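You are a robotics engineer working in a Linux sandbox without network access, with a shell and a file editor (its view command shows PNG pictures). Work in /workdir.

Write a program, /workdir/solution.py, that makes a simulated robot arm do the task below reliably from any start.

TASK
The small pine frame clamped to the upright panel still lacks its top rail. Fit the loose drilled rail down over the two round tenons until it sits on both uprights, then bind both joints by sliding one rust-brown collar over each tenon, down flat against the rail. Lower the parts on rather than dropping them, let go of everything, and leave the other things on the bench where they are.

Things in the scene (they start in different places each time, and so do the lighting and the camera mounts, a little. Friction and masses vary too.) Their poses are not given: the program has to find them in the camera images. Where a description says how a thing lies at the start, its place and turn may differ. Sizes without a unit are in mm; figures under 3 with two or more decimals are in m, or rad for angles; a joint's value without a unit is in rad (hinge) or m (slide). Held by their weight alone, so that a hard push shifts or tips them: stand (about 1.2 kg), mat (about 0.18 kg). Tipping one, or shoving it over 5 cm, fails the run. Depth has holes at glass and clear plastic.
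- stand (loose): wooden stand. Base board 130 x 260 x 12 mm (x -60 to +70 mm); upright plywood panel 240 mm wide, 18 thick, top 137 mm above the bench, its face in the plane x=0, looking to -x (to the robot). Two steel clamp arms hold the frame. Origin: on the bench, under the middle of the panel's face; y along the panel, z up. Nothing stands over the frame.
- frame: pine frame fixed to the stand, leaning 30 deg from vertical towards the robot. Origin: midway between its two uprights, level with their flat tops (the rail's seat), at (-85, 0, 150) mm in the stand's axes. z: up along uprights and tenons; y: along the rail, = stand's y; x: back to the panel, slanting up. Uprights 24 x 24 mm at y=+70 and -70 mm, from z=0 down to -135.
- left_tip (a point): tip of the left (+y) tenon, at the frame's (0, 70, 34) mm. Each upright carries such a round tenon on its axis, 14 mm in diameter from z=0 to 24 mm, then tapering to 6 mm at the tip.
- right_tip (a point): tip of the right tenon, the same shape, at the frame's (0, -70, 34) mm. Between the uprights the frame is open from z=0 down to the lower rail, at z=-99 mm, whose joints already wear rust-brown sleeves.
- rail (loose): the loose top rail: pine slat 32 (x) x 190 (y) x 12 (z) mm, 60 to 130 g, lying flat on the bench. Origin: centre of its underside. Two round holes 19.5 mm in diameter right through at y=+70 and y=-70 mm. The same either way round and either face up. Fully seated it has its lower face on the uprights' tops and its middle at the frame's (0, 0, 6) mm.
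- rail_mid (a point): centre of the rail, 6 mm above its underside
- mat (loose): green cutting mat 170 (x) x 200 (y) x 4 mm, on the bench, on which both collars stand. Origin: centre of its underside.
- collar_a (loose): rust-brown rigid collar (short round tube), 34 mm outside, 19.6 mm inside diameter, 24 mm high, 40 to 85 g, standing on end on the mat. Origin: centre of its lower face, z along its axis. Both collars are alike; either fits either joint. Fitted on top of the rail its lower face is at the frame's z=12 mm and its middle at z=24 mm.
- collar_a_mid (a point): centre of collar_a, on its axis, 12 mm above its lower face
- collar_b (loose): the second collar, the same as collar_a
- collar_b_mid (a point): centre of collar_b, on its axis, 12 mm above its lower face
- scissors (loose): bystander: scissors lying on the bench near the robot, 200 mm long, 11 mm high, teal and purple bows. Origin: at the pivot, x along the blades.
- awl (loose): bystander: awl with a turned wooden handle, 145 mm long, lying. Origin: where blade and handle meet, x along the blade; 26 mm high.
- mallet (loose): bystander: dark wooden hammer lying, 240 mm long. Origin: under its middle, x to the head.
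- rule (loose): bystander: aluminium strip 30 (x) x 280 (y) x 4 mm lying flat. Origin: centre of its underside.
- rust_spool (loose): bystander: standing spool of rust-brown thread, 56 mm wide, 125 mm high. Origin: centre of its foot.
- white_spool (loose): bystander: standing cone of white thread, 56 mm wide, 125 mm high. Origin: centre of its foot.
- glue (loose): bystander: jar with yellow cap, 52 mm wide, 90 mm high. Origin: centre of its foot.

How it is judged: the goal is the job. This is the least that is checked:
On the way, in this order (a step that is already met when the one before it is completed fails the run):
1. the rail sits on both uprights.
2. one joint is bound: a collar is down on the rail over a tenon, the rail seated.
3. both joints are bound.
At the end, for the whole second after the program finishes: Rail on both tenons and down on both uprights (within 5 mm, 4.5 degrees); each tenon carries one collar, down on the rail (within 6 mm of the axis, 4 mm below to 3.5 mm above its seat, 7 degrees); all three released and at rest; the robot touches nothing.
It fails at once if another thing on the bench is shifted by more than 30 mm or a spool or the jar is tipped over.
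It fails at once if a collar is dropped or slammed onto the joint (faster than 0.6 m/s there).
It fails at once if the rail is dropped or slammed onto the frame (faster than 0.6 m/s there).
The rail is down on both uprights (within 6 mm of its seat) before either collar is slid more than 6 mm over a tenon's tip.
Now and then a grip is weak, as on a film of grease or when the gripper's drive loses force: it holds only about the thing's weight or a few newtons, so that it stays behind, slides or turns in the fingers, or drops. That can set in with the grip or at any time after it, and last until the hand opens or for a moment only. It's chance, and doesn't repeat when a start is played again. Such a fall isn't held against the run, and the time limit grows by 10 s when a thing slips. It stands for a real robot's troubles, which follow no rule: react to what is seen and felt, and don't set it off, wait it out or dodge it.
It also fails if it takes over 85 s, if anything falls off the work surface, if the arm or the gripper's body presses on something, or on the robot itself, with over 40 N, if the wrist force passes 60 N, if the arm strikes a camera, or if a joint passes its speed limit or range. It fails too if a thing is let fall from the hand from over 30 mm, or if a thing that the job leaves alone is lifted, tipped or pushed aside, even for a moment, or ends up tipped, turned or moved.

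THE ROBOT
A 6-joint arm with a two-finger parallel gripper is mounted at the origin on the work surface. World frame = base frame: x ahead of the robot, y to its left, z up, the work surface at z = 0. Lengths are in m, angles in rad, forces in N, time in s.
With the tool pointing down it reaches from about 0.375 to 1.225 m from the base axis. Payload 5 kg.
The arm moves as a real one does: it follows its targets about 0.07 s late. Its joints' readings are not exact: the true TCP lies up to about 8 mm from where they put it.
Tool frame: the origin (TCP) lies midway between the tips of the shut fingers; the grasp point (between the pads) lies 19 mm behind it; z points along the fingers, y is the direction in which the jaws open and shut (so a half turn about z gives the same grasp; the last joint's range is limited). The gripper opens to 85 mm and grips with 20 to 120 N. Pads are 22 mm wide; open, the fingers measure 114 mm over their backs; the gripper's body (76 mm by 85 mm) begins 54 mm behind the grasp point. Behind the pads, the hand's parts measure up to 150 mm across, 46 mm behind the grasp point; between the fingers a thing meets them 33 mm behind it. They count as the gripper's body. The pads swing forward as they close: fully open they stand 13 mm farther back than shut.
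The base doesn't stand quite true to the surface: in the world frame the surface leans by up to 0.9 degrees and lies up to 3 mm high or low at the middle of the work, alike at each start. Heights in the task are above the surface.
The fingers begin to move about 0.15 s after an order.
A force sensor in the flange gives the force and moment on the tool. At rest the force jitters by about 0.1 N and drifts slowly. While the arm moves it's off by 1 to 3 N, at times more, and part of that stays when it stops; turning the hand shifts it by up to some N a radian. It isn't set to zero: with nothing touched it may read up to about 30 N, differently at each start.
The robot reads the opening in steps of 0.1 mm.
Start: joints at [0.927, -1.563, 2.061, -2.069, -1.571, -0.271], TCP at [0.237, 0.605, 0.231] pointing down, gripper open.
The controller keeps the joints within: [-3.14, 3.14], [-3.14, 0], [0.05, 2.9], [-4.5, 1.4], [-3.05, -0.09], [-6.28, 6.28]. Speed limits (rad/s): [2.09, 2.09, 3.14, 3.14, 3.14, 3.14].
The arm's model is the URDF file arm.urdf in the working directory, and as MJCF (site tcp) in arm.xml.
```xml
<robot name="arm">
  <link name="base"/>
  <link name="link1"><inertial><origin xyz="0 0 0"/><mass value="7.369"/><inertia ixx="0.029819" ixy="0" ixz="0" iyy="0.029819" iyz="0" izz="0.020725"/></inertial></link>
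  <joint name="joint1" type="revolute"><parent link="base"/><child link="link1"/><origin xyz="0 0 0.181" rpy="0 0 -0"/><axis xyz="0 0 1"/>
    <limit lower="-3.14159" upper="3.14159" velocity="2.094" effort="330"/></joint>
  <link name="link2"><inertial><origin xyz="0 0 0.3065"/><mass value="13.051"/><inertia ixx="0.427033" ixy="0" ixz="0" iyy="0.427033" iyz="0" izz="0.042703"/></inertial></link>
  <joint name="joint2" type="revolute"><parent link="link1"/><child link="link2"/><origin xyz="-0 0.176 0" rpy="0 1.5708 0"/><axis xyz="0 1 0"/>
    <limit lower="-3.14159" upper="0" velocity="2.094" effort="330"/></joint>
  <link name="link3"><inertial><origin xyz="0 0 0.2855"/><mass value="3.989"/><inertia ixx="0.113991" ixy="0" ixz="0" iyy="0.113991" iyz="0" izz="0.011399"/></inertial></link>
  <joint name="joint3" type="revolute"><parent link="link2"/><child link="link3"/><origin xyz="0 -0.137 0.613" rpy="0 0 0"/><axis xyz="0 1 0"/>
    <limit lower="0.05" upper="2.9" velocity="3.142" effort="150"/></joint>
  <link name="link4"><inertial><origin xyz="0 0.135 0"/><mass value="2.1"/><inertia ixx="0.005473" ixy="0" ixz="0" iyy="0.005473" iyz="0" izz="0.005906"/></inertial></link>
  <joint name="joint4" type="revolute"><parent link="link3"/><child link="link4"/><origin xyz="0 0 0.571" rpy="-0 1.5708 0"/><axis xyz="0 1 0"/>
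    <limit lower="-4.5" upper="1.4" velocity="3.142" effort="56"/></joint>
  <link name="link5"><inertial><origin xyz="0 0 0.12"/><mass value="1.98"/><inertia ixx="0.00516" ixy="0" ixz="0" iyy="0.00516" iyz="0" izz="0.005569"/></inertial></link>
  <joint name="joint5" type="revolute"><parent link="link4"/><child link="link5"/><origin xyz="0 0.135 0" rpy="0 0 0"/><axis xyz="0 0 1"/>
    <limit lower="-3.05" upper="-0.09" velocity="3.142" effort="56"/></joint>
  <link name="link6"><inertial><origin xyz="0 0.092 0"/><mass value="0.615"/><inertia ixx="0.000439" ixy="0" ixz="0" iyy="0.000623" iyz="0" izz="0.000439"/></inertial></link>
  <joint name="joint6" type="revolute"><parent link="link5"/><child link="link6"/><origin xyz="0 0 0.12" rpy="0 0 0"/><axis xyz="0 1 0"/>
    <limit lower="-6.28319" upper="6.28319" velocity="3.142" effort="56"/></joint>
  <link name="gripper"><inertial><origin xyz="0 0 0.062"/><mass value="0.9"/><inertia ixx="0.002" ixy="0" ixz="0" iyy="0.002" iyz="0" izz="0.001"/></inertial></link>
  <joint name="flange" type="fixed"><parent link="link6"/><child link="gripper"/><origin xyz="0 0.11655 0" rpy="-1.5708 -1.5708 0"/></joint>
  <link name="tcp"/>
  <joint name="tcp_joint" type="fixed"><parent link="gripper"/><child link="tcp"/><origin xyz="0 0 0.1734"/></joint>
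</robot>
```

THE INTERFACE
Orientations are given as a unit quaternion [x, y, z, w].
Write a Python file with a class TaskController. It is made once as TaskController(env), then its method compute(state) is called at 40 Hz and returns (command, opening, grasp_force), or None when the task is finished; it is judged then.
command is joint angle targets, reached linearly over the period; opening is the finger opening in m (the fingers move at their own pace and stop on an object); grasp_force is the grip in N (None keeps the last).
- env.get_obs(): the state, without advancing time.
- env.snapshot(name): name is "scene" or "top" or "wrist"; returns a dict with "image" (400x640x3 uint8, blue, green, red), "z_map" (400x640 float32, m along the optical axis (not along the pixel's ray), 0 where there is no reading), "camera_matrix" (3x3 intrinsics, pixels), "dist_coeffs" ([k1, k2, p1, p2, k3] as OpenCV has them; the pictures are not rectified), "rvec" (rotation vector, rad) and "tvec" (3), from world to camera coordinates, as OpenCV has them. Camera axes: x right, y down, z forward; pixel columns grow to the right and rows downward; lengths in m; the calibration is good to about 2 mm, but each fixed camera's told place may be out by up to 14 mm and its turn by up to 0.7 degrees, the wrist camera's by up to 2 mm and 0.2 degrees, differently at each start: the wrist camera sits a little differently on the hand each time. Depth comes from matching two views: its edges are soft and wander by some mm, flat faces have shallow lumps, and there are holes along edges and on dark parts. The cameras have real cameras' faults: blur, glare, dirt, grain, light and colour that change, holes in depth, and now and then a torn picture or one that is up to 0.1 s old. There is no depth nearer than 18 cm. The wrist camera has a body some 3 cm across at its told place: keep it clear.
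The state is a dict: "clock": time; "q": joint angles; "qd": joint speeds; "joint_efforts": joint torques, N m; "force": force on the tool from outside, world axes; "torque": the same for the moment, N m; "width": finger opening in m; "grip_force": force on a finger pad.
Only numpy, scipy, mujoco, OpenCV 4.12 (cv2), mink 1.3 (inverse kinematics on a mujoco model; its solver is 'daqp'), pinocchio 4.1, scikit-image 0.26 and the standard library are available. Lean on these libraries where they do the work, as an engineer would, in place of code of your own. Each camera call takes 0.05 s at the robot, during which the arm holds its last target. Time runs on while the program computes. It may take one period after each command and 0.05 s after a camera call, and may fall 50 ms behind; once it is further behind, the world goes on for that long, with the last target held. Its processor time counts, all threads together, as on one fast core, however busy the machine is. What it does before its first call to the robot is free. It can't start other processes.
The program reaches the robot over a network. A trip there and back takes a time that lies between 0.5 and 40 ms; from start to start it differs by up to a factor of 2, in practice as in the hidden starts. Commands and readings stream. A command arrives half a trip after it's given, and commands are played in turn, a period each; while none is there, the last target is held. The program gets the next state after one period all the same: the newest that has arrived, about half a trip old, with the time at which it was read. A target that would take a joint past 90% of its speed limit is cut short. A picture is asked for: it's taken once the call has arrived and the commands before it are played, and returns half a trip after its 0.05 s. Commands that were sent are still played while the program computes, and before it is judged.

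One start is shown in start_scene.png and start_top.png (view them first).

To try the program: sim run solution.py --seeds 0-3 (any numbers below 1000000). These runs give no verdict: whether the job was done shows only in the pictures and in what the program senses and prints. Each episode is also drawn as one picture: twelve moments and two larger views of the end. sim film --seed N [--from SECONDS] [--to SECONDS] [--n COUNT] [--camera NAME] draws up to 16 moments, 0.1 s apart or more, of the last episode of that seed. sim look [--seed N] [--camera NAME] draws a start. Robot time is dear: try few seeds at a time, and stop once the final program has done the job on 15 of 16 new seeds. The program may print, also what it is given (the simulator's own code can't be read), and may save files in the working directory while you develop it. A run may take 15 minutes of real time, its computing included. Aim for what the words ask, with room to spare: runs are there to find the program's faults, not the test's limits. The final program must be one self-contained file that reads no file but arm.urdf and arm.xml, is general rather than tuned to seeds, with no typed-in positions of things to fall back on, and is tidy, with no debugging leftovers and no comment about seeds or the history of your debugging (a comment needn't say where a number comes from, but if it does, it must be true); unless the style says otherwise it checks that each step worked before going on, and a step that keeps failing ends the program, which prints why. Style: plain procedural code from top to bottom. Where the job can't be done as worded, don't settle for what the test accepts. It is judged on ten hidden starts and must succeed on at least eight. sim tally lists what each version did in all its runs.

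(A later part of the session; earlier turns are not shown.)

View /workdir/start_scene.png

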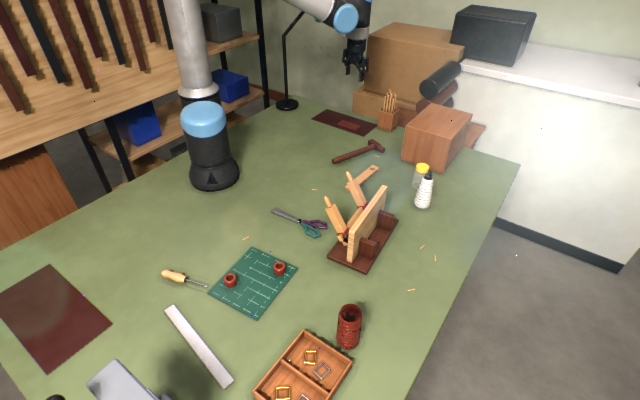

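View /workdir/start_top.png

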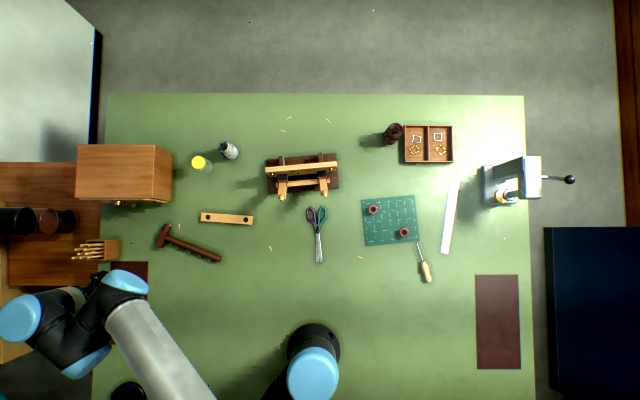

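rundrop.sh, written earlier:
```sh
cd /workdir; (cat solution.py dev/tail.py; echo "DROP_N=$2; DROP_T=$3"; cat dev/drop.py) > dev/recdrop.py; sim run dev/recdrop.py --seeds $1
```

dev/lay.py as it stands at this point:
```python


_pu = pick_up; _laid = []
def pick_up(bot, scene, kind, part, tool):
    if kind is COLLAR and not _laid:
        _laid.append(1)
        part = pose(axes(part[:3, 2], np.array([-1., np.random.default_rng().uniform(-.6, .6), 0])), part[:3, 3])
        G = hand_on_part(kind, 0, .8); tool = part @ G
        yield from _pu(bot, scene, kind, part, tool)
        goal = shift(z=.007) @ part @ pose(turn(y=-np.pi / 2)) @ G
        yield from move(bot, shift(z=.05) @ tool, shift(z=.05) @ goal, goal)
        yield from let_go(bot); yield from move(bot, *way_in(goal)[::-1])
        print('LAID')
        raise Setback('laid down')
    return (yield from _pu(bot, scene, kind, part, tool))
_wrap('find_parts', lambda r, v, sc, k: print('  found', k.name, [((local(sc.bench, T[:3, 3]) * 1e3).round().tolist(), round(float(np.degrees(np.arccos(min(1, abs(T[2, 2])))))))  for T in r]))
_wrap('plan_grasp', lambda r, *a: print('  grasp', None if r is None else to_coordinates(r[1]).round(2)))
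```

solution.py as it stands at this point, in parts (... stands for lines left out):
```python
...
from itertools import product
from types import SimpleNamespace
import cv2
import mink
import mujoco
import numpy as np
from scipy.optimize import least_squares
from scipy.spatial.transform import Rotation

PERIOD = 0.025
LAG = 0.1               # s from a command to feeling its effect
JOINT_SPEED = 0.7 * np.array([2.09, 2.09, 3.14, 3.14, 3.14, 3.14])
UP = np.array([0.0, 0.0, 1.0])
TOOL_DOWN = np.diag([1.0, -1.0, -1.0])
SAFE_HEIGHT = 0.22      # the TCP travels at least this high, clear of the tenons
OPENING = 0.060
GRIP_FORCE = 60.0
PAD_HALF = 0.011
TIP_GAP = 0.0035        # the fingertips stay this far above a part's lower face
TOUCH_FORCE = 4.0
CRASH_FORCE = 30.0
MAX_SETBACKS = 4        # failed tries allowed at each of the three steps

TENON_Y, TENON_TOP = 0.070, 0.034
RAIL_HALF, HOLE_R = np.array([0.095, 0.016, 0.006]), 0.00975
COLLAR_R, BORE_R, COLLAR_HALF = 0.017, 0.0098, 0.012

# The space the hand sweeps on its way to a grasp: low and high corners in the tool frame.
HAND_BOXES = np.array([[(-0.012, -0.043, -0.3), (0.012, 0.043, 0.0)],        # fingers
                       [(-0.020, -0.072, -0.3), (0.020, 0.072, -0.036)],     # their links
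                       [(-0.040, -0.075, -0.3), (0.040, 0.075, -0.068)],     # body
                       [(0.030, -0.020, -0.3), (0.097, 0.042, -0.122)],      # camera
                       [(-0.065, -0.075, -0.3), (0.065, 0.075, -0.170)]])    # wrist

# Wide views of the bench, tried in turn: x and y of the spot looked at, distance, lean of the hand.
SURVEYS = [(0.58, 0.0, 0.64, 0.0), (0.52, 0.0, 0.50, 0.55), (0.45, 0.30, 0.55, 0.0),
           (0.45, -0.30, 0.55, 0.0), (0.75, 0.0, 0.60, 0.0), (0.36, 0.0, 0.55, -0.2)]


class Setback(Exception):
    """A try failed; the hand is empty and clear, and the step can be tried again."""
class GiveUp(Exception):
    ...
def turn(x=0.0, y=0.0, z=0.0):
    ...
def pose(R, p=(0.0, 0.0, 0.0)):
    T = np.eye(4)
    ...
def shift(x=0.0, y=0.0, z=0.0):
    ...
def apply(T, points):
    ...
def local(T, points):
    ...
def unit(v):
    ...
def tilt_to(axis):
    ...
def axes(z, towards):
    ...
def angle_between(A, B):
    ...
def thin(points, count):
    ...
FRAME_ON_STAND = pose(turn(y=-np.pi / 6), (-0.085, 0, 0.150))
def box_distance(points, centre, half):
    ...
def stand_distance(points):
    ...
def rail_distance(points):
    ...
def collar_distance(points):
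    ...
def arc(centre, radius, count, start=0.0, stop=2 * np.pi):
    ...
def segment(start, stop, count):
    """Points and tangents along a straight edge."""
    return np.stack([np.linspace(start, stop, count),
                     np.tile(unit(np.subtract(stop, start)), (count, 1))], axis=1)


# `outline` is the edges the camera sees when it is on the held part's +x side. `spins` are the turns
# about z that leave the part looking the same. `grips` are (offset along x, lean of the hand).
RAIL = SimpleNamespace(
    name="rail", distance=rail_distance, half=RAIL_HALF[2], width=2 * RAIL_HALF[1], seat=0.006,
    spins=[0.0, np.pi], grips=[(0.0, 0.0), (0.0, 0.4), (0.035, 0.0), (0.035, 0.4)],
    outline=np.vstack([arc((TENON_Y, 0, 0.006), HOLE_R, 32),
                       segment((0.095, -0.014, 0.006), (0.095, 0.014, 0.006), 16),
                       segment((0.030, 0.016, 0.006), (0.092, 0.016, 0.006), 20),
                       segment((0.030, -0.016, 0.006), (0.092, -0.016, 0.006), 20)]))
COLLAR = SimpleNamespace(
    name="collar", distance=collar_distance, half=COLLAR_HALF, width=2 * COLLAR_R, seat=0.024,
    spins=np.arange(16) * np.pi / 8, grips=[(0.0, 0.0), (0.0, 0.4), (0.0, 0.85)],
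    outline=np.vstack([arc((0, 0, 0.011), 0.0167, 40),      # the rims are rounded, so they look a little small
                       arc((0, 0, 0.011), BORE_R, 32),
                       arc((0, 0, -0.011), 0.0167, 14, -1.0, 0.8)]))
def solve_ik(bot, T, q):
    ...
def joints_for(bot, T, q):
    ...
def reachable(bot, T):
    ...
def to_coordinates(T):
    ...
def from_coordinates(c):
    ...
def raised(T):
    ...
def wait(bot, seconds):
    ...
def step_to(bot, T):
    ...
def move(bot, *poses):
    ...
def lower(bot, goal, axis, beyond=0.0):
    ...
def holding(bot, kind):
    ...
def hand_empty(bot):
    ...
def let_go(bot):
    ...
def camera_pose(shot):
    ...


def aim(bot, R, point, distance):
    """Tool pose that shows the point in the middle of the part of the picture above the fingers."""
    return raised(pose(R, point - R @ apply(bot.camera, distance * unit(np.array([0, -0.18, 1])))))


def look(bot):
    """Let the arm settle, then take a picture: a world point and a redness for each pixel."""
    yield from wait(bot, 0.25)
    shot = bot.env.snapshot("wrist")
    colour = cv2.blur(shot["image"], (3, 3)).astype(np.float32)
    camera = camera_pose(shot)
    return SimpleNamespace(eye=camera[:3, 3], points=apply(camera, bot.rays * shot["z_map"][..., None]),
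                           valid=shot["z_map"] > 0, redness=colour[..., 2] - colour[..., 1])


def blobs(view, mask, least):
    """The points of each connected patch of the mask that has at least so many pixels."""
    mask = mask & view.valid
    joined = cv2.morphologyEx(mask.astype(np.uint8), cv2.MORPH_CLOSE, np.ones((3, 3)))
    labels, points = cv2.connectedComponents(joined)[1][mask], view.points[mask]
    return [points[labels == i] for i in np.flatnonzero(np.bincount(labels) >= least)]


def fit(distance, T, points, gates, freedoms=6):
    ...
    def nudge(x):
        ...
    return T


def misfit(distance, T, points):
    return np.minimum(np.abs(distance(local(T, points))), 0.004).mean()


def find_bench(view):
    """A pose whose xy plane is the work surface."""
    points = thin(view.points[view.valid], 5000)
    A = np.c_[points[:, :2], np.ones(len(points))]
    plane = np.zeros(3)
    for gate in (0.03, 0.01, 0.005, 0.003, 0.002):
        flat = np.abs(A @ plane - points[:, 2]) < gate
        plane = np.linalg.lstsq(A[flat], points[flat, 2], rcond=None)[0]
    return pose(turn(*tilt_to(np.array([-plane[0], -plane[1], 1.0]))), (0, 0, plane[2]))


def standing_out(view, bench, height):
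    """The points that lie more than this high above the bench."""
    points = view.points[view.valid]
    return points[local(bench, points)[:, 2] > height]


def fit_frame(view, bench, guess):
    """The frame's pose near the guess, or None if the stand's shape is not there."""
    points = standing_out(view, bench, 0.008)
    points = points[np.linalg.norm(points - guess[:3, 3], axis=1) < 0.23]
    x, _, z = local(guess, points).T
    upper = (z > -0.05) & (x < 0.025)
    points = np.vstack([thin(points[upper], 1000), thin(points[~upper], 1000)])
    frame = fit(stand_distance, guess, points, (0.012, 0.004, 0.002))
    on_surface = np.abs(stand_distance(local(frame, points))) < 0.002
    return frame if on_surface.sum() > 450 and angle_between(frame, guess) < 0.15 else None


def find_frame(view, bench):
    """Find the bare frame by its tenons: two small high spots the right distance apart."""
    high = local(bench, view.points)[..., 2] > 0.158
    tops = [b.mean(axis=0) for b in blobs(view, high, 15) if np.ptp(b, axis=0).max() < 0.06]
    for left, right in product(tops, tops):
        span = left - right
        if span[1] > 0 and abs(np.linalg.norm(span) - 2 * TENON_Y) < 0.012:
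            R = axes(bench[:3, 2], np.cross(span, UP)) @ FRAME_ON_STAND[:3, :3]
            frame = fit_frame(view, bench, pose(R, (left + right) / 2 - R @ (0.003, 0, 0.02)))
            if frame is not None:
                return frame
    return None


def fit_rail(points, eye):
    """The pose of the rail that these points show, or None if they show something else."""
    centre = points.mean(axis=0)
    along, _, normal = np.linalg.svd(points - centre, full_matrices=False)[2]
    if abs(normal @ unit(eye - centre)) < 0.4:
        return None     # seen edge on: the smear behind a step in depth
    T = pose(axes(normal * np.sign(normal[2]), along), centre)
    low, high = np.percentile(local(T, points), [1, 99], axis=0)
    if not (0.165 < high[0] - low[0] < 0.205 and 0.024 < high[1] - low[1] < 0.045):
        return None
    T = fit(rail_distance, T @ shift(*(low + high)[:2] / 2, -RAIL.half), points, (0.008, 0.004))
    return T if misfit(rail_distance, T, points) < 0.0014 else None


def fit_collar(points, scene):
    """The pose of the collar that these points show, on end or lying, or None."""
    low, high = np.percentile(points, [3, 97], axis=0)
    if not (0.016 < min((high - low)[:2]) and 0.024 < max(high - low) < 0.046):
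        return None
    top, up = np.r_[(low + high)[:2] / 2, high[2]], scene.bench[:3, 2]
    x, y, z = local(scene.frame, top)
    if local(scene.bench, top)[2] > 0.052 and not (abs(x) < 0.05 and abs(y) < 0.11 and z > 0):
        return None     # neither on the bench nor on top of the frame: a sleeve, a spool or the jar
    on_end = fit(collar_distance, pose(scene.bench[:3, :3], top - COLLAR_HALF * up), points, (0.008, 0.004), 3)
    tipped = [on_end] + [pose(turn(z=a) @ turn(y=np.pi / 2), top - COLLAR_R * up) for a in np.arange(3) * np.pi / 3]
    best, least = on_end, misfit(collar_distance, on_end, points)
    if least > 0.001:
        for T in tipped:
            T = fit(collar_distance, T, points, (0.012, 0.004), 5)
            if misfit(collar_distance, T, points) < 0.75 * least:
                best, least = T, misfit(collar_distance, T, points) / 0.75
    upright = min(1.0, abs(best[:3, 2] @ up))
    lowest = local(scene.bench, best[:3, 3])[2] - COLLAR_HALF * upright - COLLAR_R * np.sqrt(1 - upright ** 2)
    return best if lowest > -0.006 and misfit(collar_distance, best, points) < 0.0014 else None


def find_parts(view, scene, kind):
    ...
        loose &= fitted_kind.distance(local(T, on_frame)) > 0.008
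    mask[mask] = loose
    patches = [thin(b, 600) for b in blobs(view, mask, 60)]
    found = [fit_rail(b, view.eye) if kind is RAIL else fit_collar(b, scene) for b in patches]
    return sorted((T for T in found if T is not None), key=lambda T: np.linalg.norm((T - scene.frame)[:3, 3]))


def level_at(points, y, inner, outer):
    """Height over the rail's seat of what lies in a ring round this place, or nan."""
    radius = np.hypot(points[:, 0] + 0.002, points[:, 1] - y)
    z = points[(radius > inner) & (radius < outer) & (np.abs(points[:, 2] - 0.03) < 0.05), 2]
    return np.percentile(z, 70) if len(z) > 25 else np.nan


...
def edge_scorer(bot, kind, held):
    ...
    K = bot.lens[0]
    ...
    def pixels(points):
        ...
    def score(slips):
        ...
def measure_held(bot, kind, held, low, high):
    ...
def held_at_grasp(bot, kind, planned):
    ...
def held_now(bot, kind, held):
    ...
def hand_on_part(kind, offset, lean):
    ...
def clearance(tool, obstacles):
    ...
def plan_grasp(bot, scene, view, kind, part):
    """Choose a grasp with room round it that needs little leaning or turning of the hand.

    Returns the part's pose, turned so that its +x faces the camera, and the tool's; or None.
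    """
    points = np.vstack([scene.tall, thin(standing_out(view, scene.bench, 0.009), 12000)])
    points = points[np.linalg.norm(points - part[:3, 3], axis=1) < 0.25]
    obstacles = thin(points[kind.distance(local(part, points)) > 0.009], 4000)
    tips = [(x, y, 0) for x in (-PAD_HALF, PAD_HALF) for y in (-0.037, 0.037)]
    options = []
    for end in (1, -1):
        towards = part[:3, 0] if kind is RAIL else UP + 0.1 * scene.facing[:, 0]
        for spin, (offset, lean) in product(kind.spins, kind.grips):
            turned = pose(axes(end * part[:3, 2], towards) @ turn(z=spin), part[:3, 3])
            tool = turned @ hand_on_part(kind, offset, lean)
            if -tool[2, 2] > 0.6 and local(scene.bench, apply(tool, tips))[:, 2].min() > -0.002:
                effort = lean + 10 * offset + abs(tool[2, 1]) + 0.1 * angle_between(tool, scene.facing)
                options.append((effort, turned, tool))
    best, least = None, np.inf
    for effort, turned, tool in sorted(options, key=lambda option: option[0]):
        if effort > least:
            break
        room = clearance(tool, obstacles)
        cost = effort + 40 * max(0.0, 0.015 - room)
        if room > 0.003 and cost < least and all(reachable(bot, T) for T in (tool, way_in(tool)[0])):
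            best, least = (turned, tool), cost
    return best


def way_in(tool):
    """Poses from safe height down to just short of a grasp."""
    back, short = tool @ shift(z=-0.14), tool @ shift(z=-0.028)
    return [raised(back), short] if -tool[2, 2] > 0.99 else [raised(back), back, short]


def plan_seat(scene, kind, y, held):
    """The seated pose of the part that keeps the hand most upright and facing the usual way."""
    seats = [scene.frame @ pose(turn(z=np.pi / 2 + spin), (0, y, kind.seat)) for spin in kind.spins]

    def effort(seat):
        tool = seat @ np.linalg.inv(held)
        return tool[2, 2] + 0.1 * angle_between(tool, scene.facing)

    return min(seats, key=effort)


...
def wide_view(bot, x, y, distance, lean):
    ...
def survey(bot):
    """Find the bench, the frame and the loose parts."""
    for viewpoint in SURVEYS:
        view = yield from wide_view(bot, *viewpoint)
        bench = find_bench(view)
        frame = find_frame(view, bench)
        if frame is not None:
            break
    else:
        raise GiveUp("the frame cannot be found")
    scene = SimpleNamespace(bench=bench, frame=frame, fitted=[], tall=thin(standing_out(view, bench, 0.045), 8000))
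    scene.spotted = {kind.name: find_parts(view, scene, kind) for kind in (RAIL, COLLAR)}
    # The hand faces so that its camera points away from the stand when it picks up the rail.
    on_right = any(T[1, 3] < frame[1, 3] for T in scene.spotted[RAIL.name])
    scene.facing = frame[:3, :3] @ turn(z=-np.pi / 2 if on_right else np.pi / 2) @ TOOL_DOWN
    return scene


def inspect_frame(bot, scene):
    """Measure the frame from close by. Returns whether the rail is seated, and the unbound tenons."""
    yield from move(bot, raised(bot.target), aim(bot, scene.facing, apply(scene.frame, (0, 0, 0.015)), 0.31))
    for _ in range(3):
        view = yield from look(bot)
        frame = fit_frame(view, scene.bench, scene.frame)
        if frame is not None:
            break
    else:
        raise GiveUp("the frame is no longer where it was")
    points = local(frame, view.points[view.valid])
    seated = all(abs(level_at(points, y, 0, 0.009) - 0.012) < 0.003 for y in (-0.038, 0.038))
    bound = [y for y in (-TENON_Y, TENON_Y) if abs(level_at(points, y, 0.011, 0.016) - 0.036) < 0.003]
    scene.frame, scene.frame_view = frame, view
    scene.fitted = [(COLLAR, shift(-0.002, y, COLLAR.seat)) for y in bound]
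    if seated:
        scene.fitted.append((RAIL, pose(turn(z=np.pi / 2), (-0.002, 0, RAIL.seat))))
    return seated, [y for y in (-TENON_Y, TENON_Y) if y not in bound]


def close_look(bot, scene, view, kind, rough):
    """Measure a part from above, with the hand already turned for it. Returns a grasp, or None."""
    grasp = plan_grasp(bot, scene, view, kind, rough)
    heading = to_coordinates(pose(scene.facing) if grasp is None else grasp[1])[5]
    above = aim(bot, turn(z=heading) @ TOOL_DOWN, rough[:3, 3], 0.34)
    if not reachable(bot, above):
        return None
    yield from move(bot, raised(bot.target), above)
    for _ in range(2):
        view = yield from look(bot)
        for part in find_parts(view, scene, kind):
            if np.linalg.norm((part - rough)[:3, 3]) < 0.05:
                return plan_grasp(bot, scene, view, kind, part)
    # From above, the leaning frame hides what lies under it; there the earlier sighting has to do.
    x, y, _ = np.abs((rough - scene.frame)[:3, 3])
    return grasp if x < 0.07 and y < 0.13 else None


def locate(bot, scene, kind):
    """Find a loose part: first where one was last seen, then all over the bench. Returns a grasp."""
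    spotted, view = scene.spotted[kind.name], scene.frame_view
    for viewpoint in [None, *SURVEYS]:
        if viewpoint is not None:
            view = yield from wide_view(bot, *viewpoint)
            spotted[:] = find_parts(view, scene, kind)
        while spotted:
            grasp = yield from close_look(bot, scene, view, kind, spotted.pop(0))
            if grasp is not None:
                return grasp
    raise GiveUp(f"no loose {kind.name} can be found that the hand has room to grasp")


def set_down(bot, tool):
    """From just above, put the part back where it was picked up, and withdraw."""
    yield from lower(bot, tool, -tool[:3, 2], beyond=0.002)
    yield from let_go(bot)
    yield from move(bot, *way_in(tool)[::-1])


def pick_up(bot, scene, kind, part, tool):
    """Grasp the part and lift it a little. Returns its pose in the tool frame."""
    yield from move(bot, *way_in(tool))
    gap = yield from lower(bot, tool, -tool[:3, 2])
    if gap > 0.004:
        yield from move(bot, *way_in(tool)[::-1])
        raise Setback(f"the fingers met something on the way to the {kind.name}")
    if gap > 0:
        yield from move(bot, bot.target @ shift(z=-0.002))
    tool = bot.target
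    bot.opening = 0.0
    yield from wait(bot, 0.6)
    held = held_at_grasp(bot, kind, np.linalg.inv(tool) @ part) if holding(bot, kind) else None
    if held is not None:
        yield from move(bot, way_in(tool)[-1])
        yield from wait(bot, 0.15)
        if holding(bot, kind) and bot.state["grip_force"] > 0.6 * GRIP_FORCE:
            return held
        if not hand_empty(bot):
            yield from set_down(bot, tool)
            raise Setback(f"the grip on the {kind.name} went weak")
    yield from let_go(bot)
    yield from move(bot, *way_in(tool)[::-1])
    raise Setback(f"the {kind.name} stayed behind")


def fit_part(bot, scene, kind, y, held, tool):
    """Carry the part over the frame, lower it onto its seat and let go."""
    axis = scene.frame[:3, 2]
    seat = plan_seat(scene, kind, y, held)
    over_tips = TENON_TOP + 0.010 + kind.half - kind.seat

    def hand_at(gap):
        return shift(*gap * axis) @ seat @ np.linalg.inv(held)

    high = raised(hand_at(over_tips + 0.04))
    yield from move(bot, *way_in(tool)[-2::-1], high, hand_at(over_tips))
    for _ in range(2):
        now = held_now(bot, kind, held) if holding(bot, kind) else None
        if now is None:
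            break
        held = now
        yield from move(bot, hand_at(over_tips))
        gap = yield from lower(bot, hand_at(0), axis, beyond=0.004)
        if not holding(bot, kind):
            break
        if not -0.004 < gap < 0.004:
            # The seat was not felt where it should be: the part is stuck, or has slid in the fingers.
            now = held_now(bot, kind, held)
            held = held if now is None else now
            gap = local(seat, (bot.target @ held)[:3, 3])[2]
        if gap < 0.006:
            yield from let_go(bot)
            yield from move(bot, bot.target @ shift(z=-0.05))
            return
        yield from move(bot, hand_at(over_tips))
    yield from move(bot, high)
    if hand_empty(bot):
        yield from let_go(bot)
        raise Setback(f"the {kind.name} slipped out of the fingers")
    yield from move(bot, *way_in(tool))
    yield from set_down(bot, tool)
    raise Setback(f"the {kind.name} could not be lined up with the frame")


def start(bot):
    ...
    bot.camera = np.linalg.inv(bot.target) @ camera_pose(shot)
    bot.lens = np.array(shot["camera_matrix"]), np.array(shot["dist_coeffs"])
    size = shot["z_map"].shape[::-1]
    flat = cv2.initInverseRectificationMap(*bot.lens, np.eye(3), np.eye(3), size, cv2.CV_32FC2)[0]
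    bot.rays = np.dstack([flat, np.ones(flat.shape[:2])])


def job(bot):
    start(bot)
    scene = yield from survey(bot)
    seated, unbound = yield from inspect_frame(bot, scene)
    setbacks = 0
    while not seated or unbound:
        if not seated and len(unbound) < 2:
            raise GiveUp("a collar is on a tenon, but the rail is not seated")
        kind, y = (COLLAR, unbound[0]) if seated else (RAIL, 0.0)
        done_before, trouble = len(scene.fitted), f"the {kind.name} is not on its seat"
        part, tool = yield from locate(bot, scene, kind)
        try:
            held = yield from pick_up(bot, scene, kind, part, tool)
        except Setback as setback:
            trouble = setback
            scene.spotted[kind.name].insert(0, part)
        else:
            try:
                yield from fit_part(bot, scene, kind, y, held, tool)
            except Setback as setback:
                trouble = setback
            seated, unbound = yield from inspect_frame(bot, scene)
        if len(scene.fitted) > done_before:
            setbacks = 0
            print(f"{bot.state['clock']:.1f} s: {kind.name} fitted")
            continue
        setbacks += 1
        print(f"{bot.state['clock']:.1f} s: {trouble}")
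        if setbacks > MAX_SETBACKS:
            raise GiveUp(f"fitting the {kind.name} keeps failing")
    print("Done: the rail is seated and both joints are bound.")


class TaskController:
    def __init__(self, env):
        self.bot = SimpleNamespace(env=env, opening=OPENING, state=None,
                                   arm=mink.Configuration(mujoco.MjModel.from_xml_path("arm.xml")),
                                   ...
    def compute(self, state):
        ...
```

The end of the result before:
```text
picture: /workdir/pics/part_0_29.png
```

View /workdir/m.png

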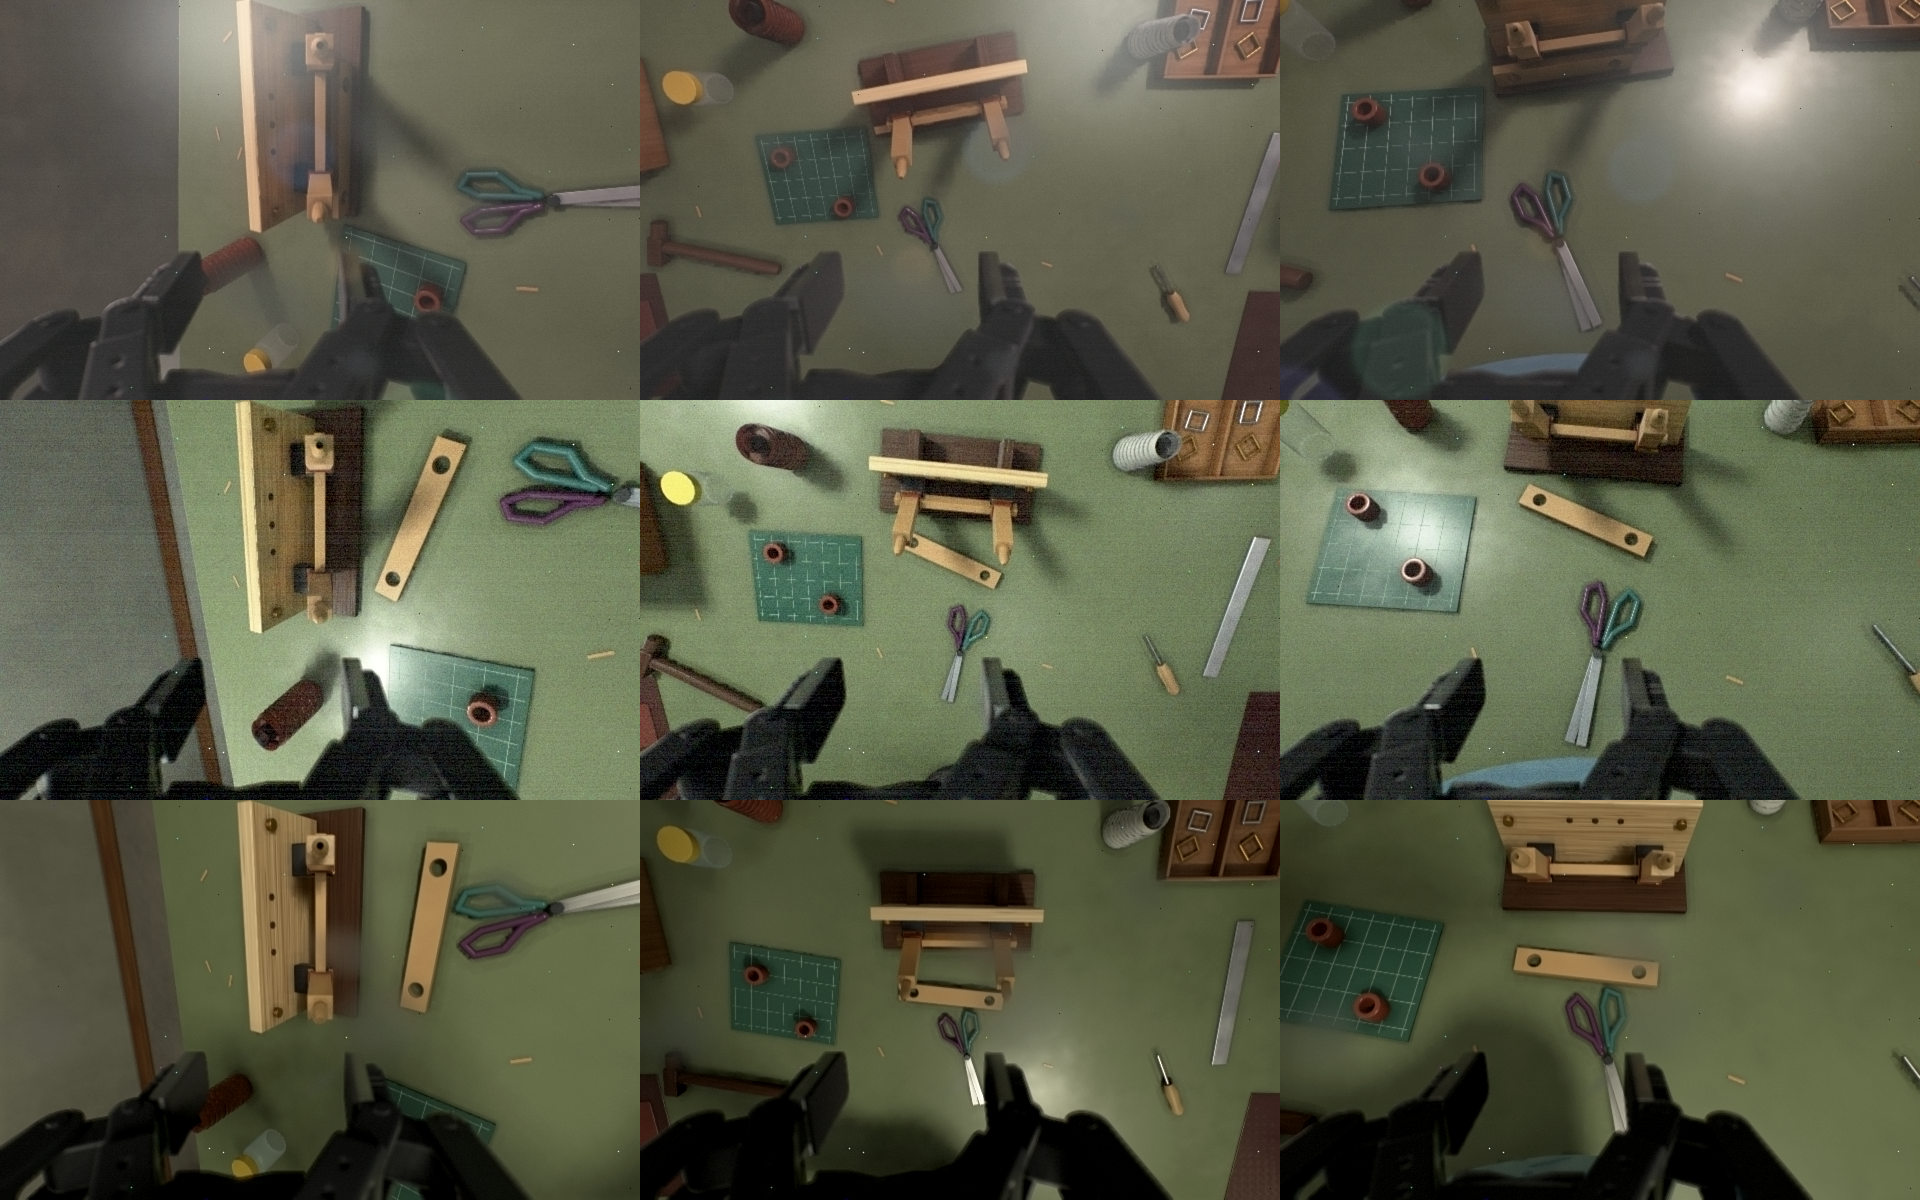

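```bash
cd /workdir; python3 - <<'E'
s=open('/workdir/solution.py').read()
def rep(a,b):
    global s
    assert s.count(a)==1,(s.count(a),a); s=s.replace(a,b)
a=s.index('HAND_BOXES ='); b=s.index('# Wide views')
s=s[:a]+'''HAND_BOXES = np.array([[(-0.011, -0.034, -0.4), (0.011, 0.034, 0.0)],        # fingertips
                       [(-0.014, -0.040, -0.4), (0.014, 0.040, -0.015)],     # fingers
                       [(-0.020, -0.072, -0.4), (0.020, 0.072, -0.040)],     # their links
                       [(-0.038, -0.043, -0.4), (0.038, 0.043, -0.070)],     # body
                       [(0.038, 0.000, -0.4), (0.096, 0.040, -0.124)],       # camera
                       [(-0.048, -0.048, -0.4), (0.048, 0.048, -0.150)],     # wrist
                       [(-0.120, -0.120, -0.4), (0.120, 0.120, -0.230)]])    # wrist joints

'''+s[b:]
rep("OPENING = 0.060","OPENING = 0.050")
rep("grips=[(0.0, 0.0), (0.0, 0.4), (0.035, 0.0), (0.035, 0.4)]","grips=list(product((0.0, 0.015, 0.03, 0.05), (0.0, 0.4)))")
rep("for y in (-0.037, 0.037)]","for y in (-0.034, 0.034)]")
open('/workdir/solution.py','w').write(s)
E
cat > dev/off2.py <<'E'
from dev.off import *
oc=s.clearance
def cl(tool,ob):
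    p=s.local(tool,ob); r=[np.sort(s.box_distance(p,(l+h)/2,(h-l)/2))[3] for l,h in s.HAND_BOXES]; print('      ',s.to_coordinates(tool),np.array(r)*1e3); return oc(tool,ob)
s.clearance=cl
for f in ('223306826196','223306777989'):
    S=pickle.load(open(f'data/r_{f}.pkl','rb'))['shots']; b=mkbot(S[0],S[0]['st']['q']); v=view(b,S[1]); bench=s.find_bench(v); fr=s.find_frame(v,bench)
    sc=NS(bench=bench,frame=fr,fitted=[],tall=s.thin(s.standing_out(v,bench,.045),8000),facing=fr[:3,:3]@s.turn(z=-np.pi/2)@s.TOOL_DOWN)
    i=[k for k,x in enumerate(S) if x['by'][1]=='inspect_frame'][1]
    for x in (S[i],S[i+2],S[i+3]):
        v=view(b,x); b.q=x['st']['q']
        for P in s.find_parts(v,sc,s.RAIL):
            print(f,x['by'][1],P[:3,3]); g=s.plan_grasp(b,sc,v,s.RAIL,P); print('   ->',None if g is None else s.to_coordinates(g[1]))
E
python3 -m dev.off2
```

```text
223306826196 inspect_frame [0.54  0.018 0.003]
       [ 0.54   0.018  0.     0.006  0.017 -2.012] [40.277 34.439 15.454 16.797 52.039  6.9   54.775]
       [ 0.533  0.005  0.     0.006  0.017 -2.012] [31.766 25.103  4.082  9.853 52.039  4.039 54.775]
       [0.54  0.018 0.    0.006 0.017 1.13 ] [ 40.277  34.439  15.454  16.797 -19.129   6.9    54.775]
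       [ 0.527 -0.009  0.     0.006  0.017 -2.012] [22.134 15.478 -6.939  9.039 53.242  4.039 54.775]
   -> [ 0.54   0.018  0.     0.006  0.017 -2.012]
223306826196 wide_view [0.541 0.02  0.002]
       [ 0.541  0.02  -0.001  0.016  0.017 -2.017] [41.133 35.162 15.057 17.098 52.476  7.775 53.007]
       [ 0.534  0.007 -0.001  0.016  0.017 -2.017] [31.402 24.939  4.276 10.482 52.476  4.476 53.007]
       [ 0.541  0.02  -0.001  0.016  0.017  1.124] [ 41.133  35.162  15.057  17.098 -19.226   7.775  53.007]
   -> [ 0.541  0.02  -0.001  0.016  0.017 -2.017]
223306826196 close_look [0.541 0.02  0.004]
       [ 0.541  0.02   0.002  0.003  0.008 -2.01 ] [39.05  33.264 14.005 20.47  57.569 13.399 55.766]
   -> [ 0.541  0.02   0.002  0.003  0.008 -2.01 ]
223306777989 inspect_frame [0.466 0.019 0.002]
       [ 0.466  0.019 -0.     0.008  0.009 -1.694] [48.14  43.032 30.824 20.077 53.896 11.893 53.634]
   -> [ 0.466  0.019 -0.     0.008  0.009 -1.694]
223306777989 wide_view [0.473 0.017 0.004]
       [ 0.473  0.017  0.001  0.014  0.024 -1.688] [46.249 42.637 26.351 18.618 46.689 10.533 53.729]
       [ 0.471  0.002  0.001  0.014  0.024 -1.688] [43.341 37.816 24.012 16.26  46.689  5.775 53.729]
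   -> [ 0.473  0.017  0.001  0.014  0.024 -1.688]
223306777989 close_look [0.467 0.017 0.005]
       [ 0.467  0.017  0.002  0.006  0.012 -1.678] [47.809 43.239 29.617 19.741 56.471 11.318 54.93 ]
   -> [ 0.467  0.017  0.002  0.006  0.012 -1.678]
```

```bash
cd /workdir; python3 - <<'E'
s=open('/workdir/solution.py').read()
def rep(a,b):
    global s
    assert s.count(a)==1,(s.count(a),a); s=s.replace(a,b)
def between(a,b,new):
    global s
    i=s.index(a); j=s.index(b,i); s=s[:i]+new+s[j:]
rep("grips=list(product((0.0, 0.015, 0.03, 0.05), (0.0, 0.4)))","grips=[(0.0, 0.0), (0.015, 0.0), (0.03, 0.0), (0.05, 0.0)]")
between('def look(bot):','def blobs(','''def find_bench(points):
    """A pose whose xy plane is the work surface."""
    A = np.c_[points[:, :2], np.ones(len(points))]
    plane = np.zeros(3)
    for gate in (0.03, 0.01, 0.005, 0.003, 0.002):
        flat = np.abs(A @ plane - points[:, 2]) < gate
        plane = np.linalg.lstsq(A[flat], points[flat, 2], rcond=None)[0]
    return pose(turn(*tilt_to(np.array([-plane[0], -plane[1], 1.0]))), (0, 0, plane[2]))


def look(bot):
    """Let the arm settle and take a picture: for each pixel a point, its height and its redness."""
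    yield from wait(bot, 0.25)
    shot = bot.env.snapshot("wrist")
    camera, valid = camera_pose(shot), shot["z_map"] > 0
    points = apply(camera, bot.rays * shot["z_map"][..., None])
    bench = find_bench(thin(points[valid], 5000))
    colour = cv2.blur(shot["image"], (3, 3)).astype(np.float32)
    return SimpleNamespace(eye=camera[:3, 3], bench=bench, points=points, redness=colour[..., 2] - colour[..., 1],
                           height=np.where(valid, local(bench, points)[..., 2], -np.inf))


''')
rep("    mask = mask & view.valid\n","")
between('def find_bench(view):','def fit_frame(','')
rep("def fit_frame(view, bench, guess):","def fit_frame(view, guess):")
rep("standing_out(view, bench, 0.008)","view.points[view.height > 0.008]")
rep("def find_frame(view, bench):","def find_frame(view):")
rep('''    high = local(bench, view.points)[..., 2] > 0.158
    tops = [b.mean(axis=0) for b in blobs(view, high, 15) if''','''    tops = [b.mean(axis=0) for b in blobs(view, view.height > 0.158, 15) if''')
rep("axes(bench[:3, 2], np.cross","axes(view.bench[:3, 2], np.cross")
rep("fit_frame(view, bench, pose(R,","fit_frame(view, pose(R,")
rep("def fit_rail(points, eye):","def fit_rail(view, points):")
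rep("unit(eye - centre)","unit(view.eye - centre)")
rep('''    return T if misfit(rail_distance, T, points) < 0.0014 else None
''','''    if misfit(rail_distance, T, points) > MAX_MISFIT:
        return None
    # So narrow a face shows its roll poorly: take a small one to be none.
    roll = np.arcsin(T[:3, 1] @ view.bench[:3, 2])
    return T @ pose(turn(x=-roll)) if abs(roll) < 0.06 else T
''')
between('def fit_collar(','def level_at(','''def fit_collar(view, points, frame):
    """The pose of the collar that these points show, on end or tipped over, or None."""
    low, high = np.percentile(points, [3, 97], axis=0)
    if not (0.016 < min((high - low)[:2]) and 0.024 < max(high - low) < 0.046):
        return None
    top, up = np.r_[(low + high)[:2] / 2, high[2]], view.bench[:3, 2]
    x, y, z = local(frame, top)
    if local(view.bench, top)[2] > 0.052 and not (abs(x) < 0.05 and abs(y) < 0.11 and z > 0):
        return None     # neither on the bench nor on top of the frame: a sleeve, a spool or the jar
    T = fit(collar_distance, pose(view.bench[:3, :3], top - COLLAR_HALF * up), points, (0.008, 0.004), 3)
    on_end = misfit(collar_distance, T, points)
    if on_end > 0.001:
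        lying = [pose(turn(z=a) @ turn(y=np.pi / 2), top - COLLAR_R * up) for a in np.arange(3) * np.pi / 3]
        tipped = min((fit(collar_distance, guess, points, (0.012, 0.004), 5) for guess in [T, *lying]),
                     key=lambda option: misfit(collar_distance, option, points))
        if misfit(collar_distance, tipped, points) < 0.75 * on_end:
            T = tipped
    cosine = min(1.0, abs(T[:3, 2] @ up))
    lowest = local(view.bench, T[:3, 3])[2] - COLLAR_HALF * cosine - COLLAR_R * np.sqrt(1 - cosine ** 2)
    return T if lowest > -0.005 and misfit(collar_distance, T, points) < MAX_MISFIT else None


def find_parts(view, scene, kind):
    """Poses of the loose parts of this kind in view, the one nearest the frame first."""
    mask = (view.height > (0.007 if kind is RAIL else 0.016)) & (view.redness > 3)
    on_frame = local(scene.frame, view.points[mask])
    loose = stand_distance(on_frame) > 0.005
    for fitted_kind, T in scene.fitted:
        loose &= fitted_kind.distance(local(T, on_frame)) > 0.008
    mask[mask] = loose
    patches = [thin(b, 600) for b in blobs(view, mask, 60)]
    found = [fit_rail(view, b) if kind is RAIL else fit_collar(view, b, scene.frame) for b in patches]
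    return sorted((T for T in found if T is not None), key=lambda T: np.linalg.norm((T - scene.frame)[:3, 3]))


''')
rep("MAX_SETBACKS = 4 ","MAX_MISFIT = 0.0014     # mean distance of depth points from a shape that is taken to be there\nMAX_SETBACKS = 4 ")
rep('''    points = np.vstack([scene.tall, thin(standing_out(view, scene.bench, 0.009), 12000)])
''','''    underside = local(view.bench, part[:3, 3])[2] - kind.half
    points = np.vstack([scene.tall, thin(view.points[view.height > max(underside, 0) + 0.005], 12000)])
''')
rep("local(scene.bench, apply(tool, tips))","local(view.bench, apply(tool, tips))")
rep('''def plan_seat(''','''def way_out(scene, kind, part, tool):
    """Poses from just above a grasp up to safe height. Under the frame, they follow its lean."""
    poses = way_in(tool)[::-1]
    over = local(part, scene.tall)
    over = over[over[:, 2] > 0.03] * (1, 1, 0)
    if kind is RAIL and np.sum(rail_distance(over) < 0.015) > 3:
        clear = shift(*0.16 * scene.frame[:3, 2]) @ poses[0]
        return [poses[0], clear, raised(clear)]
    return poses


def plan_seat(''')
rep('''        bench = find_bench(view)
        frame = find_frame(view, bench)''','''        frame = find_frame(view)''')
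rep("SimpleNamespace(bench=bench, frame=frame, fitted=[], tall=thin(standing_out(view, bench, 0.045), 8000))","SimpleNamespace(frame=frame, fitted=[], tall=thin(view.points[view.height > 0.045], 8000))")
rep('"""Find the bench, the frame and the loose parts."""','"""Find the frame, the loose parts and the tall things to keep clear of."""')
between('def inspect_frame(','def locate(','''def inspect_frame(bot, scene):
    """Measure the frame and what is fitted on it. Returns whether the rail is, and the unbound tenons."""
    yield from move(bot, raised(bot.target), aim(bot, scene.facing, apply(scene.frame, (0, 0, 0.015)), 0.31))
    for _ in range(3):
        view = yield from look(bot)
        frame = fit_frame(view, scene.frame)
        if frame is None:
            continue
        points = local(frame, view.points[view.height > 0.1])
        seated = all(abs(level_at(points, y, 0, 0.009) - 0.012) < 0.003 for y in (-0.038, 0.038))
        bound = [y for y in (-TENON_Y, TENON_Y) if seated and abs(level_at(points, y, 0.011, 0.016) - 0.036) < 0.003]
        if seated + len(bound) >= len(scene.fitted):
            break
    else:
        raise GiveUp("the frame has moved, or a part has come off it")
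    scene.frame, scene.frame_view = frame, view
    scene.fitted = [(RAIL, pose(turn(z=np.pi / 2), (SAG, 0, RAIL.seat)))] if seated else []
    scene.fitted += [(COLLAR, shift(SAG, y, COLLAR.seat)) for y in bound]
    return seated, [y for y in (-TENON_Y, TENON_Y) if y not in bound]


def close_look(bot, scene, view, kind, rough):
    """Measure a part from above or, failing that, along the frame's lean. Returns a grasp, or None."""
    grasp = plan_grasp(bot, scene, view, kind, rough)
    heading = to_coordinates(pose(scene.facing) if grasp is None else grasp[1])[5]
    for R, distance in ((turn(z=heading) @ TOOL_DOWN, 0.34), (scene.facing, 0.42)):
        viewpoint = aim(bot, R, rough[:3, 3], distance)
        if not reachable(bot, viewpoint):
            continue
        yield from move(bot, raised(bot.target), viewpoint)
        for _ in range(2):
            view = yield from look(bot)
            for part in find_parts(view, scene, kind):
                if np.linalg.norm((part - rough)[:3, 3]) < 0.05:
                    return plan_grasp(bot, scene, view, kind, part)
    return None


''')
rep("points[:, 0] + 0.002","points[:, 0] - SAG")
rep("COLLAR_R, BORE_R, COLLAR_HALF = 0.017, 0.0098, 0.012\n","COLLAR_R, BORE_R, COLLAR_HALF = 0.017, 0.0098, 0.012\nSAG = -0.002            # a fitted part slides this far along the frame's x, to rest against the tenon\n")
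rep("def pick_up(bot, scene, kind, part, tool):","def pick_up(bot, kind, part, tool):")
rep("pick_up(bot, scene, kind, part, tool)","pick_up(bot, kind, part, tool)")
rep("def fit_part(bot, scene, kind, y, held, tool):","def fit_part(bot, scene, kind, y, held, tool):")
rep('''    high = raised(hand_at(over_tips + 0.04))
    yield from move(bot, *way_in(tool)[-2::-1], high, hand_at(over_tips))''','''    route, high = way_out(scene, kind, tool @ held, tool), raised(hand_at(over_tips + 0.04))
    yield from move(bot, *route[1:], high, hand_at(over_tips))''')
rep('''    yield from move(bot, *way_in(tool))
    yield from set_down''','''    yield from move(bot, *route[::-1])
    yield from set_down''')
between('def job(bot):','class TaskController','''def job(bot):
    start(bot)
    scene = yield from survey(bot)
    seated, unbound = yield from inspect_frame(bot, scene)
    setbacks = 0
    while unbound:
        kind, y = (COLLAR, unbound[0]) if seated else (RAIL, 0.0)
        done_before, held, trouble = len(scene.fitted), None, f"the {kind.name} is not on its seat"
        part, tool = yield from locate(bot, scene, kind)
        try:
            held = yield from pick_up(bot, kind, part, tool)
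            yield from fit_part(bot, scene, kind, y, held, tool)
        except Setback as setback:
            trouble = setback
        if held is not None:
            seated, unbound = yield from inspect_frame(bot, scene)
        if len(scene.fitted) > done_before:
            print(f"{bot.state['clock']:.1f} s: {kind.name} fitted")
            setbacks = 0
            continue
        print(f"{bot.state['clock']:.1f} s: {trouble}")
        setbacks += 1
        if setbacks > MAX_SETBACKS:
            raise GiveUp(f"fitting the {kind.name} keeps failing: {trouble}")
        if held is None:
            scene.spotted[kind.name].insert(0, part)
        else:
            scene.spotted[kind.name] = find_parts(scene.frame_view, scene, kind)
    print("Done: the rail is seated and both joints are bound.")


''')
open('/workdir/solution.py','w').write(s)
for f in ('drop','lay'):
    t=open(f'/workdir/dev/{f}.py').read().replace('sc.bench','v.bench').replace('pick_up(bot, scene,','pick_up(bot,').replace('_pu(bot, scene,','_pu(bot,'); open(f'/workdir/dev/{f}.py','w').write(t)
E
bash dev/rundrop.sh 29-32 "[1]" "(1.35,1.6)"
```

```text
seed 29: ran (50.08 s, 0.1 s of it while the program computed)
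  peaks (forces smoothed over 0.04 s; joint_speed as a share of its limit): {'wrist_N': 10.64, 'joint_speed': 0.71}
  printed:
    LOG data/r_223531656139.pkl
    DROP grip 1 after 1.51
      found rail [([485.0, -343.0, 6.0], 1)]
      found collar [([460.0, 237.0, 15.0], 1), ([554.0, 323.0, 15.0], 1)]
       frame [588.6  10.4 146.1] (False, [-0.07, 0.07])
      grasp [ 0.48 -0.34  0.    0.01  0.02 -1.33]
      found rail [([485.0, -339.0, 6.0], 1)]
      grasp [ 0.48 -0.34 -0.    0.01  0.01 -1.32]
    
      8.3 lower gap -0.0 aside 0.0 w 50.0 g 0   slip [-0.8, -0.2, 0.0, 0.0]10.8 s: the rail stayed behind
      grasp [ 0.48 -0.34 -0.    0.01  0.01 -1.32]
      found rail [([484.0, -338.0, 6.0], 1)]
      grasp [ 0.48 -0.34 -0.    0.01  0.01 -1.32]
    
      14.2 lower gap -0.0 aside 0.0 w 50.0 g 0   slip [-0.8, -0.2, 0.0, 0.0]   slip [2.0, 0.0, 1.6, -1.5]
      17.8 lower gap 44.0 aside 0.0 w 0.0 g 0   frame [588.7  10.4 146. ] (False, [-0.07, 0.07])
    19.6 s: the rail slipped out of the fingers
      found rail [([477.0, 24.0, 6.0], 1)]
      grasp [0.48 0.04 0.   0.   0.01 1.41]
      found rail [([476.0, 24.0, 6.0], 1)]
      grasp [0.48 0.04 0.   0.01 0.02 1.41]
    
      25.5 lower gap -0.0 aside 0.0 w 50.0 g 0   slip [0.6, -0.1, 0.0, 0.0]   frame [588.6  10.6 146. ] (False, [-0.07, 0.07])
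    31.9 s: the rail slipped out of the fingers
      found rail []
      found rail []
      found rail []
      found rail []
      found rail []
      found rail []
      found rail []
    Stopped: no loose rail can be found that the hand has room to grasp
    EVENTS [(('weak', 8.81, 30.9), ('end', 9.41, 0.0)), (('weak', 17.33, 34.6), ('end', 18.23, 0.0)), (('weak', 26.82, 31.4), ('end', 30.47, 0.0))]
seed 30: ran (63.08 s, 0.19 s of it while the program computed)
  peaks (forces smoothed over 0.04 s; joint_speed as a share of its limit): {'wrist_N': 9.97, 'joint_speed': 0.71}
  printed:
    LOG data/r_223531662244.pkl
    DROP grip 1 after 1.51
      found rail [([443.0, 334.0, 6.0], 1)]
      found collar [([573.0, -202.0, 15.0], 1), ([462.0, -287.0, 15.0], 1)]
       frame [570.2   7.2 141.7] (False, [-0.07, 0.07])
      grasp [0.44 0.33 0.   0.01 0.01 1.93]
      found rail [([445.0, 327.0, 6.0], 1)]
      grasp [0.44 0.33 0.   0.   0.02 1.94]
    
      8.8 lower gap -0.0 aside 0.0 w 50.0 g 0   slip [0.9, -0.7, 0.0, 0.0]   slip None   frame [570.3   7.3 141.6] (False, [-0.07, 0.07])
    13.8 s: the rail slipped out of the fingers
      found rail [([513.0, -2.0, 6.0], 1)]
      grasp None
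      found rail [([512.0, -2.0, 6.0], 1)]
      grasp None
      found rail []
      found rail [([517.0, 0.0, 6.0], 1)]
      grasp None
      found rail [([512.0, -3.0, 6.0], 1)]
      grasp None
      found rail [([515.0, -5.0, 6.0], 1)]
      grasp [ 0.52 -0.01 -0.    0.    0.01 -1.71]
      found rail [([514.0, -1.0, 6.0], 1)]
      grasp [ 0.51 -0.   -0.    0.01  0.01 -1.71]
    
      31.4 lower gap -0.0 aside 0.0 w 50.0 g 0   slip [-1.3, -0.6, 0.0, 0.0]   slip [0.1, 0.0, -0.2, 0.2]
      38.4 lower gap 1.4 aside 0.6 w 30.3 g 60   frame [570.7   7.3 141.9] (True, [-0.07, 0.07])
    40.2 s: rail fitted
      grasp [ 0.57 -0.2  -0.    0.01  0.01  1.72]
      found collar [([572.0, -200.0, 16.0], 1), ([460.0, -285.0, 16.0], 1)]
      grasp [ 0.57 -0.2  -0.    0.01  0.02  1.76]
    
      44.4 lower gap -0.0 aside 0.0 w 50.0 g 0   slip [-1.2, -0.7, 0.0, 0.0]   slip [0.1, 0.0, 0.0, 0.0]
      48.9 lower gap 0.7 aside 0.6 w 32.6 g 60   frame [570.7   7.1 141.6] (True, [0.07])
    50.6 s: collar fitted
      grasp [ 0.46 -0.29 -0.    0.01  0.01  1.72]
      found collar [([462.0, -284.0, 16.0], 1)]
      grasp [ 0.46 -0.28  0.    0.01  0.02  1.75]
    
      54.9 lower gap -0.0 aside 0.0 w 50.0 g 0   slip [-0.4, -0.7, 0.0, 0.0]   slip [-0.0, 0.0, 0.0, 0.0]
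      59.7 lower gap 0.7 aside 0.6 w 32.6 g 60   frame [570.9   7.2 141.6] (True, [])
    61.7 s: collar fitted
    Done: the rail is seated and both joints are bound.
    EVENTS [(('weak', 11.93, 34.6), ('end', 12.45, 0.0))]
seed 31: ran (34.12 s, 0.12 s of it while the program computed)
  peaks (forces smoothed over 0.04 s; joint_speed as a share of its limit): {'wrist_N': 9.98, 'joint_speed': 0.71}
  printed:
    LOG data/r_223531912387.pkl
    DROP grip 1 after 1.35
      found rail [([465.0, -326.0, 6.0], 1)]
      found collar [([412.0, 287.0, 15.0], 1), ([515.0, 365.0, 14.0], 1)]
       frame [530.    7.2 144.9] (False, [-0.07, 0.07])
      grasp [ 0.46 -0.33  0.   -0.    0.01 -1.27]
      found rail [([463.0, -322.0, 6.0], 1)]
      grasp [ 0.46 -0.32 -0.    0.01  0.02 -1.27]
    
      8.0 lower gap -0.0 aside 0.0 w 50.0 g 0   slip [-0.9, 1.6, 0.0, 0.0]   frame [529.9   6.9 144.8] (False, [-0.07, 0.07])
    12.9 s: the rail slipped out of the fingers
      found rail [([511.0, -10.0, 6.0], 1)]
      grasp None
      found rail [([511.0, -10.0, 6.0], 1)]
      grasp None
      found rail []
      found rail [([516.0, -10.0, 6.0], 1)]
      grasp None
      found rail [([511.0, -10.0, 6.0], 1)]
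      grasp None
      found rail []
      found rail []
      found rail []
      found rail [([514.0, -11.0, 6.0], 1)]
      grasp None
      found rail [([512.0, -10.0, 6.0], 1)]
      grasp None
    Stopped: no loose rail can be found that the hand has room to grasp
    EVENTS [(('weak', 10.97, 34.6), ('end', 11.5, 0.0))]
seed 32: ran (38.3 s, 0.12 s of it while the program computed)
  peaks (forces smoothed over 0.04 s; joint_speed as a share of its limit): {'wrist_N': 9.2, 'joint_speed': 0.71}
  printed:
    LOG data/r_223532069696.pkl
    DROP grip 1 after 1.38
      found rail [([551.0, 311.0, 6.0], 1)]
      found collar [([547.0, -249.0, 15.0], 1), ([478.0, -345.0, 15.0], 1)]
       frame [563.5 -18.1 145.1] (False, [-0.07, 0.07])
      grasp [0.55 0.31 0.   0.01 0.02 1.75]
      found rail [([550.0, 309.0, 6.0], 1)]
      grasp [ 0.55  0.31  0.   -0.    0.01  1.75]
    
      9.0 lower gap -0.0 aside 0.0 w 50.0 g 0   slip [0.8, -0.4, 0.0, 0.0]   frame [563.3 -18.2 144.9] (False, [-0.07, 0.07])
    13.9 s: the rail slipped out of the fingers
      found rail [([558.0, -24.0, 6.0], 1)]
      grasp None
      found rail []
      found rail []
      found rail [([558.0, -23.0, 6.0], 1)]
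      grasp None
      found rail []
      found rail [([561.0, -23.0, 6.0], 1)]
      grasp None
      found rail []
      found rail []
      found rail [([558.0, -23.0, 6.0], 1)]
      grasp None
      found rail []
      found rail []
      found rail []
      found rail []
    Stopped: no loose rail can be found that the hand has room to grasp
    EVENTS [(('weak', 11.96, 34.6), ('end', 12.56, 0.0))]
seed 29 drawn, picture: /workdir/pics/film_37_29.png
seed 30 drawn, picture: /workdir/pics/film_37_30.png
seed 31 drawn, picture: /workdir/pics/film_37_31.png
seed 32 drawn, picture: /workdir/pics/film_37_32.png
4 run
```

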